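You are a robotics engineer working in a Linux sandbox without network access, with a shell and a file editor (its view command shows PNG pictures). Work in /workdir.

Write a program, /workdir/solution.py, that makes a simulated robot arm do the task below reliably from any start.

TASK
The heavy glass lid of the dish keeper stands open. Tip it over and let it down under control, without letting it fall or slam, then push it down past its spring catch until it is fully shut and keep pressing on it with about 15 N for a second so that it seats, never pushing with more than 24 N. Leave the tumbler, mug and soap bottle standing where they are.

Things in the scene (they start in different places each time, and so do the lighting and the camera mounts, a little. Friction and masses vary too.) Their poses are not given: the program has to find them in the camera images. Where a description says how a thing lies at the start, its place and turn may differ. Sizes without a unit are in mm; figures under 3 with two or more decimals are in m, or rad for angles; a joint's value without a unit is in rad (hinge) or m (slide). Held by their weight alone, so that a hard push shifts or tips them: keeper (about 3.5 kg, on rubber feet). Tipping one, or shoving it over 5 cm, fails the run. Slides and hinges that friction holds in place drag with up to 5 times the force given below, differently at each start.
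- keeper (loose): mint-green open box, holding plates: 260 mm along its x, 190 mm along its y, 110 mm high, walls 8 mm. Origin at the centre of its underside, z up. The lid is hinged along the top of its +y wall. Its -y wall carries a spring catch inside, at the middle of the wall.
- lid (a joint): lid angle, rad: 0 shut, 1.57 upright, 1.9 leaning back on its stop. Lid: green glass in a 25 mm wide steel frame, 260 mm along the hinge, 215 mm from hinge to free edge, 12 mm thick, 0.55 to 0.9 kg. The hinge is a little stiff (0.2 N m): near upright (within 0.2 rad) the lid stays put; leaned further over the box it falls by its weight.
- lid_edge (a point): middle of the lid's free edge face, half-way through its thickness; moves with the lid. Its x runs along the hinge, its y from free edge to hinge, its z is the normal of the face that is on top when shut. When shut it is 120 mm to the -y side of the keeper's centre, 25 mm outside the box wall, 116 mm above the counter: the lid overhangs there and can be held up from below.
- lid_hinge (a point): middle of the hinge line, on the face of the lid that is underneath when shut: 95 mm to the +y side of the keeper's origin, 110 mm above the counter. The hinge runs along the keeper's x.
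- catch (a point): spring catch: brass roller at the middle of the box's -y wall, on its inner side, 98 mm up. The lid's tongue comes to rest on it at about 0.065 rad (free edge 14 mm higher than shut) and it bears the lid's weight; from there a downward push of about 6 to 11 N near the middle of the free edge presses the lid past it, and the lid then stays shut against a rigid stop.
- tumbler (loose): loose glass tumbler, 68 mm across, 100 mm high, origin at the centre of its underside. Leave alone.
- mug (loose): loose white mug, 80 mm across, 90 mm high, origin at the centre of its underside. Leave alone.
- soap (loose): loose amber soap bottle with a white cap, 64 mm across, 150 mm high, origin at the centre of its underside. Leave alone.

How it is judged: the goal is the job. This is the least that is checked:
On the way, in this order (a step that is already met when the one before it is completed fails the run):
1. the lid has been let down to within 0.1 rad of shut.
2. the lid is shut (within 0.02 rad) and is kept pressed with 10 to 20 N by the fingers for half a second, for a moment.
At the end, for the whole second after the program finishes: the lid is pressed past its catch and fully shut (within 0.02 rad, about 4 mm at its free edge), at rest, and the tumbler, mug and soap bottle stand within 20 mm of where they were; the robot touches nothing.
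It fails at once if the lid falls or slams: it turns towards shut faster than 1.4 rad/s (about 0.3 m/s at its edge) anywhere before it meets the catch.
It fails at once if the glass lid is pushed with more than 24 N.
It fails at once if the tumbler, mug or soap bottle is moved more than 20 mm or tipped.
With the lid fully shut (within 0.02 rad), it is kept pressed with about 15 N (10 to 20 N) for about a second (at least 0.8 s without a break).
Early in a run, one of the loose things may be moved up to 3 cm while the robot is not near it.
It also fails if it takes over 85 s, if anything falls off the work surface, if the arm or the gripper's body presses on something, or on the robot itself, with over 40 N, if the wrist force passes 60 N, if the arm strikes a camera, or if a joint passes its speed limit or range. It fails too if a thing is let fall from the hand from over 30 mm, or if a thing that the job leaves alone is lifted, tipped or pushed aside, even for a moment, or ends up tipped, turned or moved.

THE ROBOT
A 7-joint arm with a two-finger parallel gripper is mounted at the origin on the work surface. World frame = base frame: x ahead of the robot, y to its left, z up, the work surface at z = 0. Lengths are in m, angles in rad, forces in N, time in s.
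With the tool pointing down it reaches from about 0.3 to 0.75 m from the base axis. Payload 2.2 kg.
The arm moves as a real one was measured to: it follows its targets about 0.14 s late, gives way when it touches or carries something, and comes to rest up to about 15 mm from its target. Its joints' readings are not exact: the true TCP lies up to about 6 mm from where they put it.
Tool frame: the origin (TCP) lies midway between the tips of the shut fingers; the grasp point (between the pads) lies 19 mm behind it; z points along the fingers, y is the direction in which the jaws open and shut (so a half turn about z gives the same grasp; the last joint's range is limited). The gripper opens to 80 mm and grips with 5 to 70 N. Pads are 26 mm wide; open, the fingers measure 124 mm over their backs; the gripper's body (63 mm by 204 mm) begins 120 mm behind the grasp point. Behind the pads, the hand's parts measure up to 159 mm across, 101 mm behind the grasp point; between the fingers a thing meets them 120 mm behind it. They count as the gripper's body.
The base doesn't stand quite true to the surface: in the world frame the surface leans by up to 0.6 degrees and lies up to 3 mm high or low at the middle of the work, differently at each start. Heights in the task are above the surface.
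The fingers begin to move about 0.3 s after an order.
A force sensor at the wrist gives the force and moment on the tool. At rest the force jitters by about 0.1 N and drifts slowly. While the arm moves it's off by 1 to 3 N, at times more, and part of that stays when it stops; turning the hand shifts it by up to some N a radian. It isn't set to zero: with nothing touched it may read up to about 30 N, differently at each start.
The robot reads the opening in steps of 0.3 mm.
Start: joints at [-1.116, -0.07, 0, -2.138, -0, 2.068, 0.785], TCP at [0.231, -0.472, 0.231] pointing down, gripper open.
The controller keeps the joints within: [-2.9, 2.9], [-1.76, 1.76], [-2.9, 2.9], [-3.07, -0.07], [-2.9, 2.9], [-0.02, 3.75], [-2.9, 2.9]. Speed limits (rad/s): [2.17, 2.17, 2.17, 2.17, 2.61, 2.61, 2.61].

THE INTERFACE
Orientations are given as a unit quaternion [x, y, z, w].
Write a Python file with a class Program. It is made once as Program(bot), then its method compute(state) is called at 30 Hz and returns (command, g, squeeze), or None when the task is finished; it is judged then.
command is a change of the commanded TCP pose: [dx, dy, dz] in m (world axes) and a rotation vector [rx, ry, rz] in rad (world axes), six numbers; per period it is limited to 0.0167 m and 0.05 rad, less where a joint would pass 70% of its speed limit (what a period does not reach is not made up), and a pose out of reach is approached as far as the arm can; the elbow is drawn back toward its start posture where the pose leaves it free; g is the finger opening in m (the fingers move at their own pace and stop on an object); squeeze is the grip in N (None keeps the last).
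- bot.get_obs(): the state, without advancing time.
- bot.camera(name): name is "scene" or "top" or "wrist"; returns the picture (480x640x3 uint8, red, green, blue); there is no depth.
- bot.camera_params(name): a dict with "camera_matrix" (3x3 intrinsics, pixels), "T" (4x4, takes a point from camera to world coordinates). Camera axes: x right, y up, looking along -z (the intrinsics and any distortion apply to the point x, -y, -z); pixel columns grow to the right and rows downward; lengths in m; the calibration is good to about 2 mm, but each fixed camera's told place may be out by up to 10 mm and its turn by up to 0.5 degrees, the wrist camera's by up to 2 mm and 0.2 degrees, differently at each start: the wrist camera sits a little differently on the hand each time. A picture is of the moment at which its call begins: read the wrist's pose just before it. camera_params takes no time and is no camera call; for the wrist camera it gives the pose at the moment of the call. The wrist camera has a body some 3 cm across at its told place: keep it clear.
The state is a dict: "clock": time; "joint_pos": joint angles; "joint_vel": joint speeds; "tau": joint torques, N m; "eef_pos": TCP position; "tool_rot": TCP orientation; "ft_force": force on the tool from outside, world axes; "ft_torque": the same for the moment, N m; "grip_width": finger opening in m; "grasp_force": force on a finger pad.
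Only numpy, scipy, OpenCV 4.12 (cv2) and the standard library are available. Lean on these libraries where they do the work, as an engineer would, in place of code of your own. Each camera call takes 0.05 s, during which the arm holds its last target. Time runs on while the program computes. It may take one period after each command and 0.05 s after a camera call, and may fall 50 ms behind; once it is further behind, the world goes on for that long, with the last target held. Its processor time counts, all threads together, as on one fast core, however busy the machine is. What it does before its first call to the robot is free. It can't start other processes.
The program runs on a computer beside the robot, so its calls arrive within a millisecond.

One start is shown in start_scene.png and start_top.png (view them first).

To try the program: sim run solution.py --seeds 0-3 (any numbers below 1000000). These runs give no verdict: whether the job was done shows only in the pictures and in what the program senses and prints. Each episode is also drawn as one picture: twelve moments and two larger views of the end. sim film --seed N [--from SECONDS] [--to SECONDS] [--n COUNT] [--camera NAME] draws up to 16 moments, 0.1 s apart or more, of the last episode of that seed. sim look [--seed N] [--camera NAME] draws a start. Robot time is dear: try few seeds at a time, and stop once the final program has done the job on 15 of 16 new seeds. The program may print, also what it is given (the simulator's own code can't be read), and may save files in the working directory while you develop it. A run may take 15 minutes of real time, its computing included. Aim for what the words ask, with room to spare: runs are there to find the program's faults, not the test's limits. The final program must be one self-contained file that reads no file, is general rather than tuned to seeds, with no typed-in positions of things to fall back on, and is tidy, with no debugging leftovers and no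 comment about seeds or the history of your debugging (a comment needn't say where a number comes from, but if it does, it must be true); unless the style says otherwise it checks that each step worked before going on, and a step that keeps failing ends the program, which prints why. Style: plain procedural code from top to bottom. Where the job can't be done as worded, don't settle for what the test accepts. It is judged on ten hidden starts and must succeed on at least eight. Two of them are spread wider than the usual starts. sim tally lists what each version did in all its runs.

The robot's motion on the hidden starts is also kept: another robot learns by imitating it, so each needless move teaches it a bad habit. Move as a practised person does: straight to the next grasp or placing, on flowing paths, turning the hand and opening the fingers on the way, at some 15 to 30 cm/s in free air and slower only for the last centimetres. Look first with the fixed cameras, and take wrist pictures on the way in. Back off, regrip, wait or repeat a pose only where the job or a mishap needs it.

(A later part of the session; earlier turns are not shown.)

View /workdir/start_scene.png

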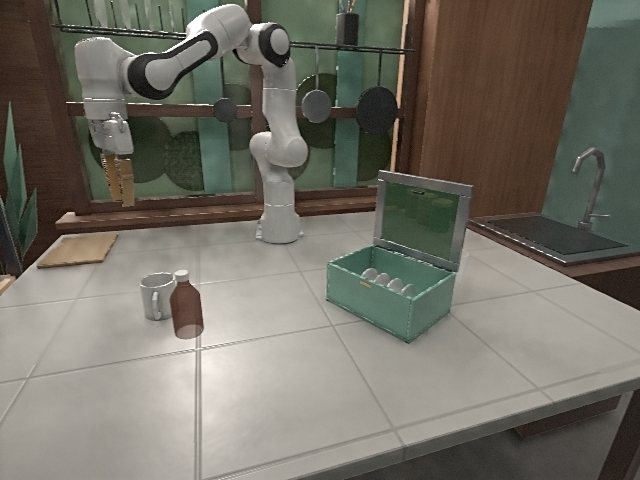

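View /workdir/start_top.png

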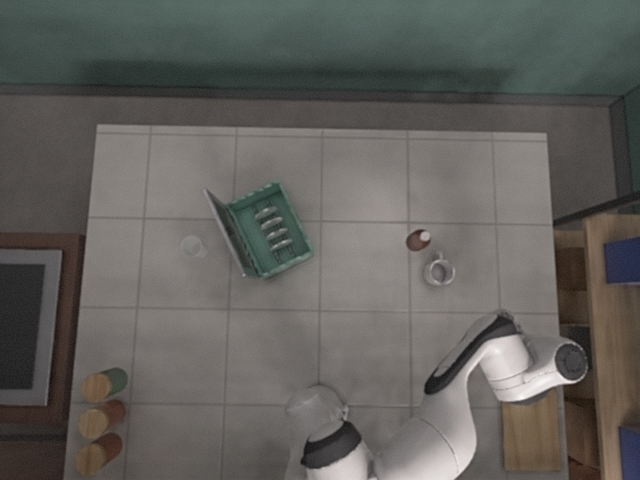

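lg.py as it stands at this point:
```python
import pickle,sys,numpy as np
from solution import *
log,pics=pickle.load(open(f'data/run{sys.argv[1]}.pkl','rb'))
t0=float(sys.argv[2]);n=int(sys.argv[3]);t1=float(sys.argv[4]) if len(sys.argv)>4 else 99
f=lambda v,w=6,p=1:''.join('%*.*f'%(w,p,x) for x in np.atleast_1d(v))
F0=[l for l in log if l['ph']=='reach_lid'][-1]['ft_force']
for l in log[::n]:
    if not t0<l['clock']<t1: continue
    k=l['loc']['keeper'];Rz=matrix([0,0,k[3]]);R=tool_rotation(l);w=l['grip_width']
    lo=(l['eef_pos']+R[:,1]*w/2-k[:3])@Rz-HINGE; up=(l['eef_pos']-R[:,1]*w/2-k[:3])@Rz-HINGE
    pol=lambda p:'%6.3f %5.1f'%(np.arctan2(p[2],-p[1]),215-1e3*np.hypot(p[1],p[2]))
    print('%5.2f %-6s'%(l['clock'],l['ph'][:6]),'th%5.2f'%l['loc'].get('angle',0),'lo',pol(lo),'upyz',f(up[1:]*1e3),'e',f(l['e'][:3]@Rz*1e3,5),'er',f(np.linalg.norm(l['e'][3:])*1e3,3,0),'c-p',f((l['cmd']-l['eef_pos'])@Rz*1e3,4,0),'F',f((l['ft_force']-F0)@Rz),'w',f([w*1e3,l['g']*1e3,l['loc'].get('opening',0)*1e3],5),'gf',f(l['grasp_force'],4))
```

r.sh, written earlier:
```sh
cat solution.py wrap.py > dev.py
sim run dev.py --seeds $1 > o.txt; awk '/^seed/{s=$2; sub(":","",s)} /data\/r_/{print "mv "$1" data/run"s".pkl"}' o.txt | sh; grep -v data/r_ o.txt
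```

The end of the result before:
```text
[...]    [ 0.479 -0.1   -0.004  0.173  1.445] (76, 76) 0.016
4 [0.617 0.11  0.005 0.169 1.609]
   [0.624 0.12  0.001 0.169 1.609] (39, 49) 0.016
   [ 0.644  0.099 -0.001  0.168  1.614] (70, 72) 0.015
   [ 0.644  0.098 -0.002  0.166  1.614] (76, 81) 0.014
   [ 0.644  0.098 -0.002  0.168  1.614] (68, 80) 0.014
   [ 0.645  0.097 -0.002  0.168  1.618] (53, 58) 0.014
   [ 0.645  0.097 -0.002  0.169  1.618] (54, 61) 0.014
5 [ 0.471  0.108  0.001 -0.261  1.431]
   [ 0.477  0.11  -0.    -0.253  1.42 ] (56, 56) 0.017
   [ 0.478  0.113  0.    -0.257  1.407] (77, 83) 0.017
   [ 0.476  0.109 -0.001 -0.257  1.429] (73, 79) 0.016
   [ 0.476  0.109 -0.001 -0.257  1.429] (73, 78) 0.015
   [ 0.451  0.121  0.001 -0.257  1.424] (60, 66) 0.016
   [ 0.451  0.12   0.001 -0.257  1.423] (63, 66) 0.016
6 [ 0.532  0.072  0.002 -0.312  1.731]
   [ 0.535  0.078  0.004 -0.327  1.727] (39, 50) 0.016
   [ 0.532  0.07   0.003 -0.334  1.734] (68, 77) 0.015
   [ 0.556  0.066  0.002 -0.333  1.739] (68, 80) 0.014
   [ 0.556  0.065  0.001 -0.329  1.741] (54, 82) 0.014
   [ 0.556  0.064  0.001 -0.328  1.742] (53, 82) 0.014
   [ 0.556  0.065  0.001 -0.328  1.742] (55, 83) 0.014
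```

```bash
cd /workdir; sh r.sh 3-4; python3 lg.py 3 3 4;python3 lg.py 4 4 5
```

```text
seed 3: ran (10.24 s, 0.12 s of it while the program computed)
  peaks (forces smoothed over 0.04 s; joint_speed as a share of its limit): {'wrist_N': 19.24, 'joint_speed': 0.2}
  printed:
    trk 2.38 (array([ 0.478, -0.101, -0.003,  0.172,  1.447]), 70, 75) 
    trk 2.73 (array([ 0.478, -0.101, -0.004,  0.173,  1.447]), 64, 81) 
    trk 3.08 (array([ 0.477, -0.101, -0.003,  0.173,  1.445]), 63, 79) 
    trk 3.36 (array([ 0.478, -0.101, -0.002,  0.172,  1.442]), 57, 79) 
    [ 0.478 -0.101 -0.002  0.172  1.442] namespace(along=0.0, lean=np.float64(5.551115123125783e-17), last_tilt=np.float64(0.95))
    trk 8.94 (array([ 0.478, -0.1  , -0.002,  0.176,  0.058]), 49, 49) 
seed 4: ran (11.81 s, 0.12 s of it while the program computed)
  peaks (forces smoothed over 0.04 s; joint_speed as a share of its limit): {'wrist_N': 21.73, 'joint_speed': 0.32}
  printed:
    trk 3.08 (array([0.644, 0.099, 0.002, 0.161, 1.602]), 46, 47) 
    trk 3.52 (array([ 0.643,  0.097, -0.002,  0.164,  1.614]), 76, 78) 
    trk 3.94 (array([ 0.643,  0.097, -0.002,  0.165,  1.615]), 76, 83) 
    trk 4.29 (array([ 0.643,  0.097, -0.001,  0.166,  1.614]), 70, 82) 
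    [ 0.643  0.097 -0.001  0.166  1.614] namespace(along=0.0, lean=np.float64(5.551115123125783e-17), last_tilt=np.float64(0.95))
    trk 10.51 (array([ 0.643,  0.102, -0.   ,  0.171,  0.07 ]), 51, 52) 
seed 3 drawn, picture: /workdir/pics/film_29_3.png
seed 4 drawn, picture: /workdir/pics/film_29_4.png
2 run
 3.17 reach_ th 0.00 lo  1.285 -35.4 upyz    8.9 250.0 e  -4.7  0.9 -6.3 er  24 c-p   -0  12 -21 F   -0.2   0.7   0.3 w  80.1 80.0  0.0 gf  0.0
 3.31 reach_ th 0.00 lo  1.287 -19.0 upyz   14.1 234.3 e  -5.1 -0.8 -2.5 er  18 c-p   -3   9 -17 F   -0.0  -0.5   0.3 w  80.1 80.0  0.0 gf  0.0
 3.49 reach_ th 0.00 lo  1.282   0.1 upyz   18.3 215.8 e  -2.5 -0.7  0.9 er  15 c-p   -1   7  -6 F   -0.2  -0.3  -0.0 w  80.1 80.0  0.0 gf  0.0
 3.62 reach_ th 0.00 lo  1.277   7.7 upyz   19.4 208.2 e  -2.2 -0.4  1.3 er  11 c-p   -2   7  -5 F   -0.3  -0.5  -0.6 w  80.1 80.0  0.0 gf  0.0
 3.76 reach_ th 0.00 lo  1.273  13.7 upyz   20.4 202.3 e  -2.0 -0.1 -0.3 er   8 c-p   -2   6  -3 F    0.0   0.0   0.0 w  80.1 80.0  0.0 gf  0.0
 3.89 pinch_ th 0.00 lo  1.273  18.5 upyz   21.7 197.9 e  -1.4 -0.8  0.7 er   6 c-p   -2   4   3 F   -0.2   0.1  -0.2 w  80.1  0.0  0.0 gf  0.0
 4.03 pinch_ th 0.00 lo  1.274  19.7 upyz   22.4 197.1 e  -1.1 -1.7  2.1 er   7 c-p   -2   2   5 F   -0.0  -0.1   0.1 w  80.1  0.0  0.0 gf  0.0
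 4.16 pinch_ th 0.00 lo  1.284  19.6 upyz   20.7 197.4 e  -1.3 -1.8  1.8 er   8 c-p   -3   1   6 F   -0.2  -0.3   0.1 w  76.7  0.0  0.0 gf  0.0
 4.29 pinch_ th 0.00 lo  1.318  20.3 upyz   14.9 197.0 e  -1.4 -2.1  1.4 er  11 c-p   -4  -0   6 F   -0.0  -0.3   0.1 w  64.2  0.0  0.0 gf  0.0
 4.42 pinch_ th 0.00 lo  1.355  20.9 upyz    9.1 196.5 e  -1.6 -2.8  1.1 er  13 c-p   -4  -2   5 F   -0.5  -0.1   0.1 w  51.1  0.0  0.0 gf  0.0
 4.56 pinch_ th 0.00 lo  1.386  20.9 upyz    1.8 195.8 e  -1.3 -2.4  0.9 er  10 c-p   -4  -2   5 F   -0.4  -0.2  -0.1 w  37.8  0.0  0.0 gf  0.0
 4.69 pinch_ th 0.00 lo  1.417  20.7 upyz   -5.6 195.2 e  -1.0 -1.6  0.6 er   7 c-p   -4  -2   5 F   -0.2   0.0   0.0 w  24.4  0.0  0.0 gf  0.0
 4.83 lower_ th 1.44 lo  1.440  20.4 upyz  -14.2 194.3 e  -0.7 -0.3  0.4 er   3 c-p   -4   1   5 F    0.7   0.1  -1.8 w  11.4  0.0 12.1 gf  8.8
 4.96 lower_ th 1.43 lo  1.440  20.4 upyz  -14.0 194.4 e  -0.7  0.3  0.5 er   2 c-p   -4  -1   5 F    1.0  -0.5  -2.7 w  11.4  0.0 12.2 gf  8.0
 5.09 lower_ th 1.41 lo  1.439  20.3 upyz  -14.3 194.4 e  -0.5 -0.9  0.2 er   5 c-p   -4  -6   5 F    3.2   1.7  -3.8 w  11.4  0.0 12.2 gf  8.0
 5.22 lower_ th 1.38 lo  1.438  20.4 upyz  -14.5 194.4 e  -0.5 -4.2 -0.2 er  13 c-p   -5 -15   3 F    2.7   4.8  -2.4 w  11.4  0.0 12.4 gf  8.0
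 5.36 lower_ th 1.34 lo  1.419  20.5 upyz  -18.2 194.1 e  -0.4 -6.9 -0.6 er  20 c-p   -5 -23   2 F    4.8   5.2  -1.6 w  11.4  0.0 12.6 gf  8.0
 5.49 lower_ th 1.30 lo  1.369  20.3 upyz  -27.9 192.9 e  -0.4 -5.5 -0.7 er  22 c-p   -5 -24   1 F    5.5   4.3  -2.0 w  11.4  0.0 12.9 gf  8.0
 5.62 lower_ th 1.24 lo  1.316  20.1 upyz  -38.1 191.1 e  -0.3 -3.8 -0.8 er  16 c-p   -5 -24  -1 F    4.5   4.1  -0.1 w  11.4  0.0 13.3 gf  8.0
 5.76 lower_ th 1.19 lo  1.267  19.9 upyz  -47.4 189.0 e  -0.3 -3.9 -1.2 er   7 c-p   -5 -27  -3 F    3.6   4.3   1.2 w  11.4  0.0 13.7 gf  8.1
 5.89 lower_ th 1.12 lo  1.211  19.7 upyz  -57.9 186.1 e  -0.2 -4.4 -1.9 er   5 c-p   -5 -31  -6 F    3.3   5.2   1.3 w  11.4  0.0 14.3 gf  8.1
 6.03 lower_ th 1.05 lo  1.140  19.2 upyz  -70.4 181.8 e  -0.1 -3.6 -2.4 er   6 c-p   -5 -31  -9 F    3.4   4.1   1.2 w  11.9  0.0 15.0 gf  8.2
 6.16 lower_ th 0.98 lo  1.063  18.6 upyz  -83.8 176.2 e  -0.0 -2.0 -2.5 er   6 c-p   -4 -29 -11 F    3.7   2.8   2.1 w  12.5  0.0 15.9 gf  8.4
 6.29 lower_ th 0.91 lo  0.985  17.9 upyz  -96.9 169.4 e  -0.0 -0.6 -2.6 er   5 c-p   -4 -27 -14 F    3.5   2.9   3.0 w  13.1  0.0 16.8 gf  8.5
 6.42 lower_ th 0.84 lo  0.906  17.0 upyz -109.5 161.6 e   0.0  0.5 -2.9 er   5 c-p   -4 -24 -16 F    3.5   1.5   3.6 w  13.9  0.0 17.9 gf  8.7
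 6.56 lower_ th 0.76 lo  0.825  16.1 upyz -121.8 152.6 e  -0.0  1.6 -3.0 er   6 c-p   -4 -21 -19 F    3.1   1.0   4.6 w  14.8  0.0 19.2 gf  9.0
 6.69 lower_ th 0.69 lo  0.742  15.1 upyz -133.6 142.3 e  -0.0  2.9 -3.0 er   7 c-p   -4 -17 -21 F    3.1   0.5   4.7 w  15.6  0.0 20.6 gf  9.3
 6.83 lower_ th 0.61 lo  0.659  13.9 upyz -144.6 131.1 e  -0.0  4.3 -2.8 er   9 c-p   -4 -12 -22 F    2.8  -1.7   5.2 w  16.5  0.0 22.1 gf  9.7
 6.96 lower_ th 0.54 lo  0.575  12.6 upyz -154.6 119.0 e  -0.1  5.9 -2.3 er  10 c-p   -5  -6 -23 F    3.4  -2.5   5.7 w  17.6  0.0 23.9 gf 10.1
 7.09 lower_ th 0.47 lo  0.496  11.5 upyz -163.2 106.3 e  -0.1  7.2 -1.7 er  12 c-p   -5   1 -22 F    3.9  -4.6   6.4 w  18.5  0.0 25.7 gf 10.7
 7.22 lower_ th 0.40 lo  0.424  11.0 upyz -169.4  94.3 e  -0.0  7.6 -1.5 er  11 c-p   -4   6 -23 F    4.2  -6.0   6.1 w  19.6  0.0 27.7 gf 11.2
 7.36 lower_ th 0.34 lo  0.351  11.7 upyz -173.5  81.2 e   0.3  6.9 -0.6 er  10 c-p   -4   8 -21 F    3.6  -7.0   4.8 w  20.7  0.0 29.9 gf  8.4
 7.49 lower_ th 0.28 lo  0.283  11.0 upyz -177.6  68.9 e   0.3  7.5  0.3 er  11 c-p   -4  14 -18 F    3.9  -8.4   5.3 w  21.9  0.0 32.1 gf  9.9
 7.62 lower_ th 0.23 lo  0.225  10.4 upyz -180.9  58.2 e   0.2  8.0  0.4 er   9 c-p   -4  19 -17 F    3.7  -9.4   5.3 w  22.4  0.0 34.4 gf 11.5
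 7.76 lower_ th 0.18 lo  0.175   9.7 upyz -182.7  48.9 e   0.1  8.4 -0.1 er  10 c-p   -4  24 -17 F    2.9 -10.8   5.5 w  23.6  0.0 36.6 gf 12.7
 7.89 lower_ th 0.14 lo  0.129   9.4 upyz -183.3  40.6 e  -0.0  8.6 -0.3 er  11 c-p   -4  28 -16 F    2.3 -12.4   5.9 w  25.0  0.0 38.6 gf 13.4
 8.03 lower_ th 0.11 lo  0.087   9.1 upyz -183.4  32.9 e  -0.2  8.7  0.1 er  10 c-p   -5  32 -13 F    1.8 -13.3   5.9 w  26.4  0.0 40.4 gf 13.9
 8.16 lower_ th 0.09 lo  0.052   8.8 upyz -182.8  26.8 e  -0.4  8.8  0.9 er   8 c-p   -5  36 -10 F    1.1 -14.4   4.5 w  28.1  0.0 41.7 gf 14.2
 8.29 lower_ th 0.08 lo  0.029   8.8 upyz -182.4  22.7 e  -0.6  8.7  1.3 er   6 c-p   -6  39  -7 F   -0.0 -15.0   4.8 w  29.0  0.0 42.4 gf 14.0
 8.43 lower_ th 0.08 lo  0.018   8.9 upyz -181.7  20.8 e  -0.8  8.6  1.3 er   6 c-p   -6  42  -4 F   -0.7 -16.6   4.5 w  29.8  0.0 42.5 gf 13.5
 8.56 lower_ th 0.08 lo  0.016   9.0 upyz -181.6  20.5 e  -0.9  8.4  1.3 er   7 c-p   -7  45  -3 F   -1.3 -17.3   5.2 w  29.8  0.0 42.5 gf 13.6
 8.69 lower_ th 0.08 lo  0.016   9.1 upyz -181.5  20.4 e  -0.8  8.3  1.3 er   6 c-p   -7  46  -3 F   -1.6 -18.1   6.6 w  29.8  0.0 42.5 gf 13.9
 8.82 lower_ th 0.08 lo  0.016   9.1 upyz -181.5  20.5 e  -0.8  8.3  1.3 er   6 c-p   -8  46  -2 F   -1.2 -17.8   5.4 w  29.8  0.0 42.5 gf 13.7
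 4.04 reach_ th 0.00 lo  1.451 -39.2 upyz   49.7 249.4 e  -1.1 -4.2 -6.8 er  11 c-p   10  -2 -19 F   -1.1   0.3  -0.1 w  80.1 80.0  0.0 gf  0.0
 4.21 reach_ th 0.00 lo  1.446 -24.1 upyz   50.3 234.1 e  -3.7 -1.6 -4.9 er   6 c-p    3   2 -19 F    0.1  -0.4   0.1 w  80.1 80.0  0.0 gf  0.0
 4.42 reach_ th 0.00 lo  1.441  -1.1 upyz   52.0 210.6 e  -4.9  1.4  2.6 er   8 c-p   -3   4  -1 F    0.1  -0.3  -0.7 w  80.1 80.0  0.0 gf  0.0
 4.59 reach_ th 0.00 lo  1.455   5.7 upyz   55.8 203.9 e  -5.6 -1.0  2.0 er   7 c-p   -7  -1  -2 F   -0.4   0.6  -0.2 w  80.1 80.0  0.0 gf  0.0
 4.76 reach_ th 0.00 lo  1.448  12.9 upyz   55.2 196.5 e  -6.0 -0.9  0.5 er   8 c-p  -11  -1  -1 F   -0.1  -0.3   0.2 w  80.1 80.0  0.0 gf  0.0
 4.92 pinch_ th 0.00 lo  1.434  19.2 upyz   53.4 190.1 e  -4.3  0.8  2.6 er   7 c-p  -10   2   8 F   -0.2  -0.0  -0.5 w  80.1  0.0  0.0 gf  0.0
 5.09 pinch_ th 0.00 lo  1.437  18.5 upyz   53.8 190.8 e  -2.1  0.9  2.2 er  10 c-p   -8   3   8 F   -0.5   0.5  -0.5 w  80.1  0.0  0.0 gf  0.0
 5.26 pinch_ th 0.00 lo  1.454  16.2 upyz   53.5 193.8 e  -0.9 -0.5 -0.6 er  11 c-p   -7   0   3 F   -0.4  -0.3   0.1 w  76.7  0.0  0.0 gf  0.0
 5.42 pinch_ th 0.00 lo  1.489  18.2 upyz   44.8 193.2 e  -0.5 -0.1 -0.4 er   9 c-p   -6   1   4 F   -0.5   0.2  -0.3 w  61.1  0.0  0.0 gf  0.0
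 5.59 pinch_ th 0.00 lo  1.526  20.4 upyz   35.5 192.3 e  -0.6  1.0  1.0 er   6 c-p   -7   3   7 F   -0.1  -0.1  -0.3 w  44.3  0.0  0.0 gf  0.0
 5.76 pinch_ th 0.00 lo  1.574  20.6 upyz   28.2 193.1 e  -0.6  0.3  1.0 er   5 c-p   -7   2   7 F   -0.4   0.2  -0.4 w  27.5  0.0  0.0 gf  0.0
 5.92 lower_ th 1.61 lo  1.617  19.8 upyz   20.4 194.5 e  -0.4 -0.3 -0.0 er   3 c-p   -7   1   5 F   -0.3   0.9  -1.3 w  11.4  0.0 12.0 gf  8.7
 6.09 lower_ th 1.60 lo  1.617  19.9 upyz   20.4 194.5 e  -0.4 -0.4 -0.1 er   2 c-p   -7  -1   5 F   -0.3   0.5  -0.2 w  11.4  0.0 12.0 gf  8.0
 6.26 lower_ th 1.58 lo  1.617  19.9 upyz   20.4 194.5 e  -0.4 -2.4 -0.0 er   1 c-p   -7  -8   5 F   -0.5   1.7   0.1 w  11.4  0.0 12.0 gf  8.0
 6.42 lower_ th 1.54 lo  1.595  19.9 upyz   16.1 195.0 e  -0.4 -3.9 -0.0 er   3 c-p   -7 -14   5 F   -0.8   1.7  -0.5 w  11.4  0.0 12.0 gf  8.0
 6.59 lower_ th 1.49 lo  1.552  19.8 upyz    7.7 195.5 e  -0.4 -3.4 -0.2 er   6 c-p   -8 -17   5 F   -0.9   1.8  -0.1 w  11.4  0.0 12.0 gf  8.0
 6.76 lower_ th 1.43 lo  1.489  19.8 upyz   -4.5 195.5 e  -0.4 -1.4 -0.3 er   4 c-p   -8 -16   4 F   -0.4   1.9  -0.6 w  11.4  0.0 12.2 gf  8.0
 6.92 lower_ th 1.36 lo  1.422  19.8 upyz  -17.7 194.6 e  -0.4  0.1 -0.2 er   2 c-p   -8 -15   3 F    0.3   1.6   0.3 w  11.4  0.0 12.5 gf  8.0
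 7.09 lower_ th 1.29 lo  1.358  19.8 upyz  -30.2 193.0 e  -0.4 -0.7 -0.4 er   1 c-p   -8 -18   1 F    0.4   1.4  -0.6 w  11.4  0.0 12.9 gf  8.0
 7.26 lower_ th 1.21 lo  1.280  19.6 upyz  -44.7 190.0 e  -0.3 -1.1 -0.7 er   3 c-p   -8 -20  -1 F    2.7   2.2  -2.1 w  11.6  0.0 13.6 gf  8.0
 7.42 lower_ th 1.12 lo  1.192  19.4 upyz  -60.9 185.2 e  -0.3 -0.7 -0.8 er   8 c-p   -8 -20  -3 F    2.5   2.5  -2.3 w  11.9  0.0 14.4 gf  8.1
 7.59 lower_ th 1.03 lo  1.097  19.2 upyz  -77.4 178.5 e  -0.2  0.0 -0.8 er  11 c-p   -8 -19  -5 F    2.7   1.6  -0.8 w  12.8  0.0 15.4 gf  8.0
 7.76 lower_ th 0.93 lo  0.996  18.9 upyz  -93.7 169.9 e  -0.0  0.7 -0.6 er  12 c-p   -8 -17  -7 F    5.1   0.6  -0.6 w  13.9  0.0 16.5 gf  8.0
 7.92 lower_ th 0.84 lo  0.897  18.4 upyz -109.3 159.8 e   0.2  1.3 -0.6 er  12 c-p   -8 -14  -8 F    4.9   1.4  -0.6 w  14.8  0.0 17.9 gf  8.0
 8.09 lower_ th 0.74 lo  0.797  18.0 upyz -123.5 148.0 e   0.5  1.4 -0.6 er   8 c-p   -7 -12 -10 F    4.0  -0.5  -0.6 w  15.9  0.0 19.5 gf  8.0
 8.26 lower_ th 0.65 lo  0.692  17.6 upyz -137.0 134.2 e   0.8  2.1  0.0 er   6 c-p   -6  -9  -9 F    4.4   0.2  -0.0 w  17.0  0.0 21.3 gf  8.0
 8.43 lower_ th 0.56 lo  0.591  16.9 upyz -148.5 119.7 e   1.1  2.7  0.6 er   6 c-p   -5  -5  -9 F    2.8  -0.5  -0.2 w  18.5  0.0 23.3 gf  8.2
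 8.59 lower_ th 0.47 lo  0.503  16.2 upyz -157.7 105.8 e   1.4  2.7  0.1 er   5 c-p   -4  -2 -10 F    3.3  -2.0  -0.3 w  19.3  0.0 25.6 gf  8.6
 8.76 lower_ th 0.39 lo  0.420  15.2 upyz -165.2  92.5 e   1.7  2.7 -1.3 er   5 c-p   -3   1 -12 F    4.2  -2.3   0.2 w  20.4  0.0 28.0 gf  9.1
 8.93 lower_ th 0.32 lo  0.333  13.9 upyz -172.3  77.5 e   1.7  4.0 -1.2 er   5 c-p   -2   7 -12 F    3.2  -3.7   0.8 w  21.3  0.0 30.6 gf  9.7
 9.09 lower_ th 0.25 lo  0.250  12.4 upyz -177.7  62.7 e   1.8  5.7  0.1 er   7 c-p   -1  13  -8 F    2.8  -6.0   1.2 w  22.4  0.0 33.3 gf 10.5
 9.26 lower_ th 0.19 lo  0.185  11.3 upyz -181.0  50.5 e   1.7  6.9  0.3 er   8 c-p    0  20  -7 F    1.8  -8.1   0.8 w  23.3  0.0 36.0 gf 11.4
 9.43 lower_ th 0.14 lo  0.131  10.5 upyz -183.1  40.2 e   1.7  7.8 -0.1 er   7 c-p    1  26  -6 F    0.5  -9.2   1.1 w  23.9  0.0 38.5 gf 12.4
 9.59 lower_ th 0.11 lo  0.084   9.9 upyz -184.3  31.1 e   1.5  8.6  0.3 er   6 c-p    1  32  -3 F   -1.3 -11.9   1.0 w  24.4  0.0 40.6 gf 13.3
 9.76 lower_ th 0.09 lo  0.049   9.8 upyz -184.7  24.3 e   1.4  9.2  0.9 er   5 c-p    2  37   0 F   -2.8 -15.5   7.1 w  24.7  0.0 42.0 gf 15.5
 9.93 lower_ th 0.08 lo  0.049  10.0 upyz -184.4  24.6 e   1.3  9.1 -2.5 er   3 c-p    2  42  -4 F   -4.3 -16.0   5.2 w  25.0  0.0 42.5 gf 14.7
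10.09 lower_ th 0.08 lo  0.048  10.2 upyz -184.2  24.4 e   1.2  9.0 -3.9 er   2 c-p    3  46  -7 F   -5.7 -18.1   7.9 w  25.0  0.0 42.5 gf 15.0
10.26 lower_ th 0.08 lo  0.048  10.2 upyz -184.2  24.3 e   1.2  9.0 -3.9 er   1 c-p    3  46  -9 F   -6.2 -18.5   9.0 w  25.0  0.0 42.5 gf 15.4
10.43 lower_ th 0.08 lo  0.047  10.2 upyz -184.2  24.2 e   1.2  9.0 -3.8 er   2 c-p    2  46 -11 F   -6.0 -18.5   9.4 w  25.0  0.0 42.5 gf 15.4
```

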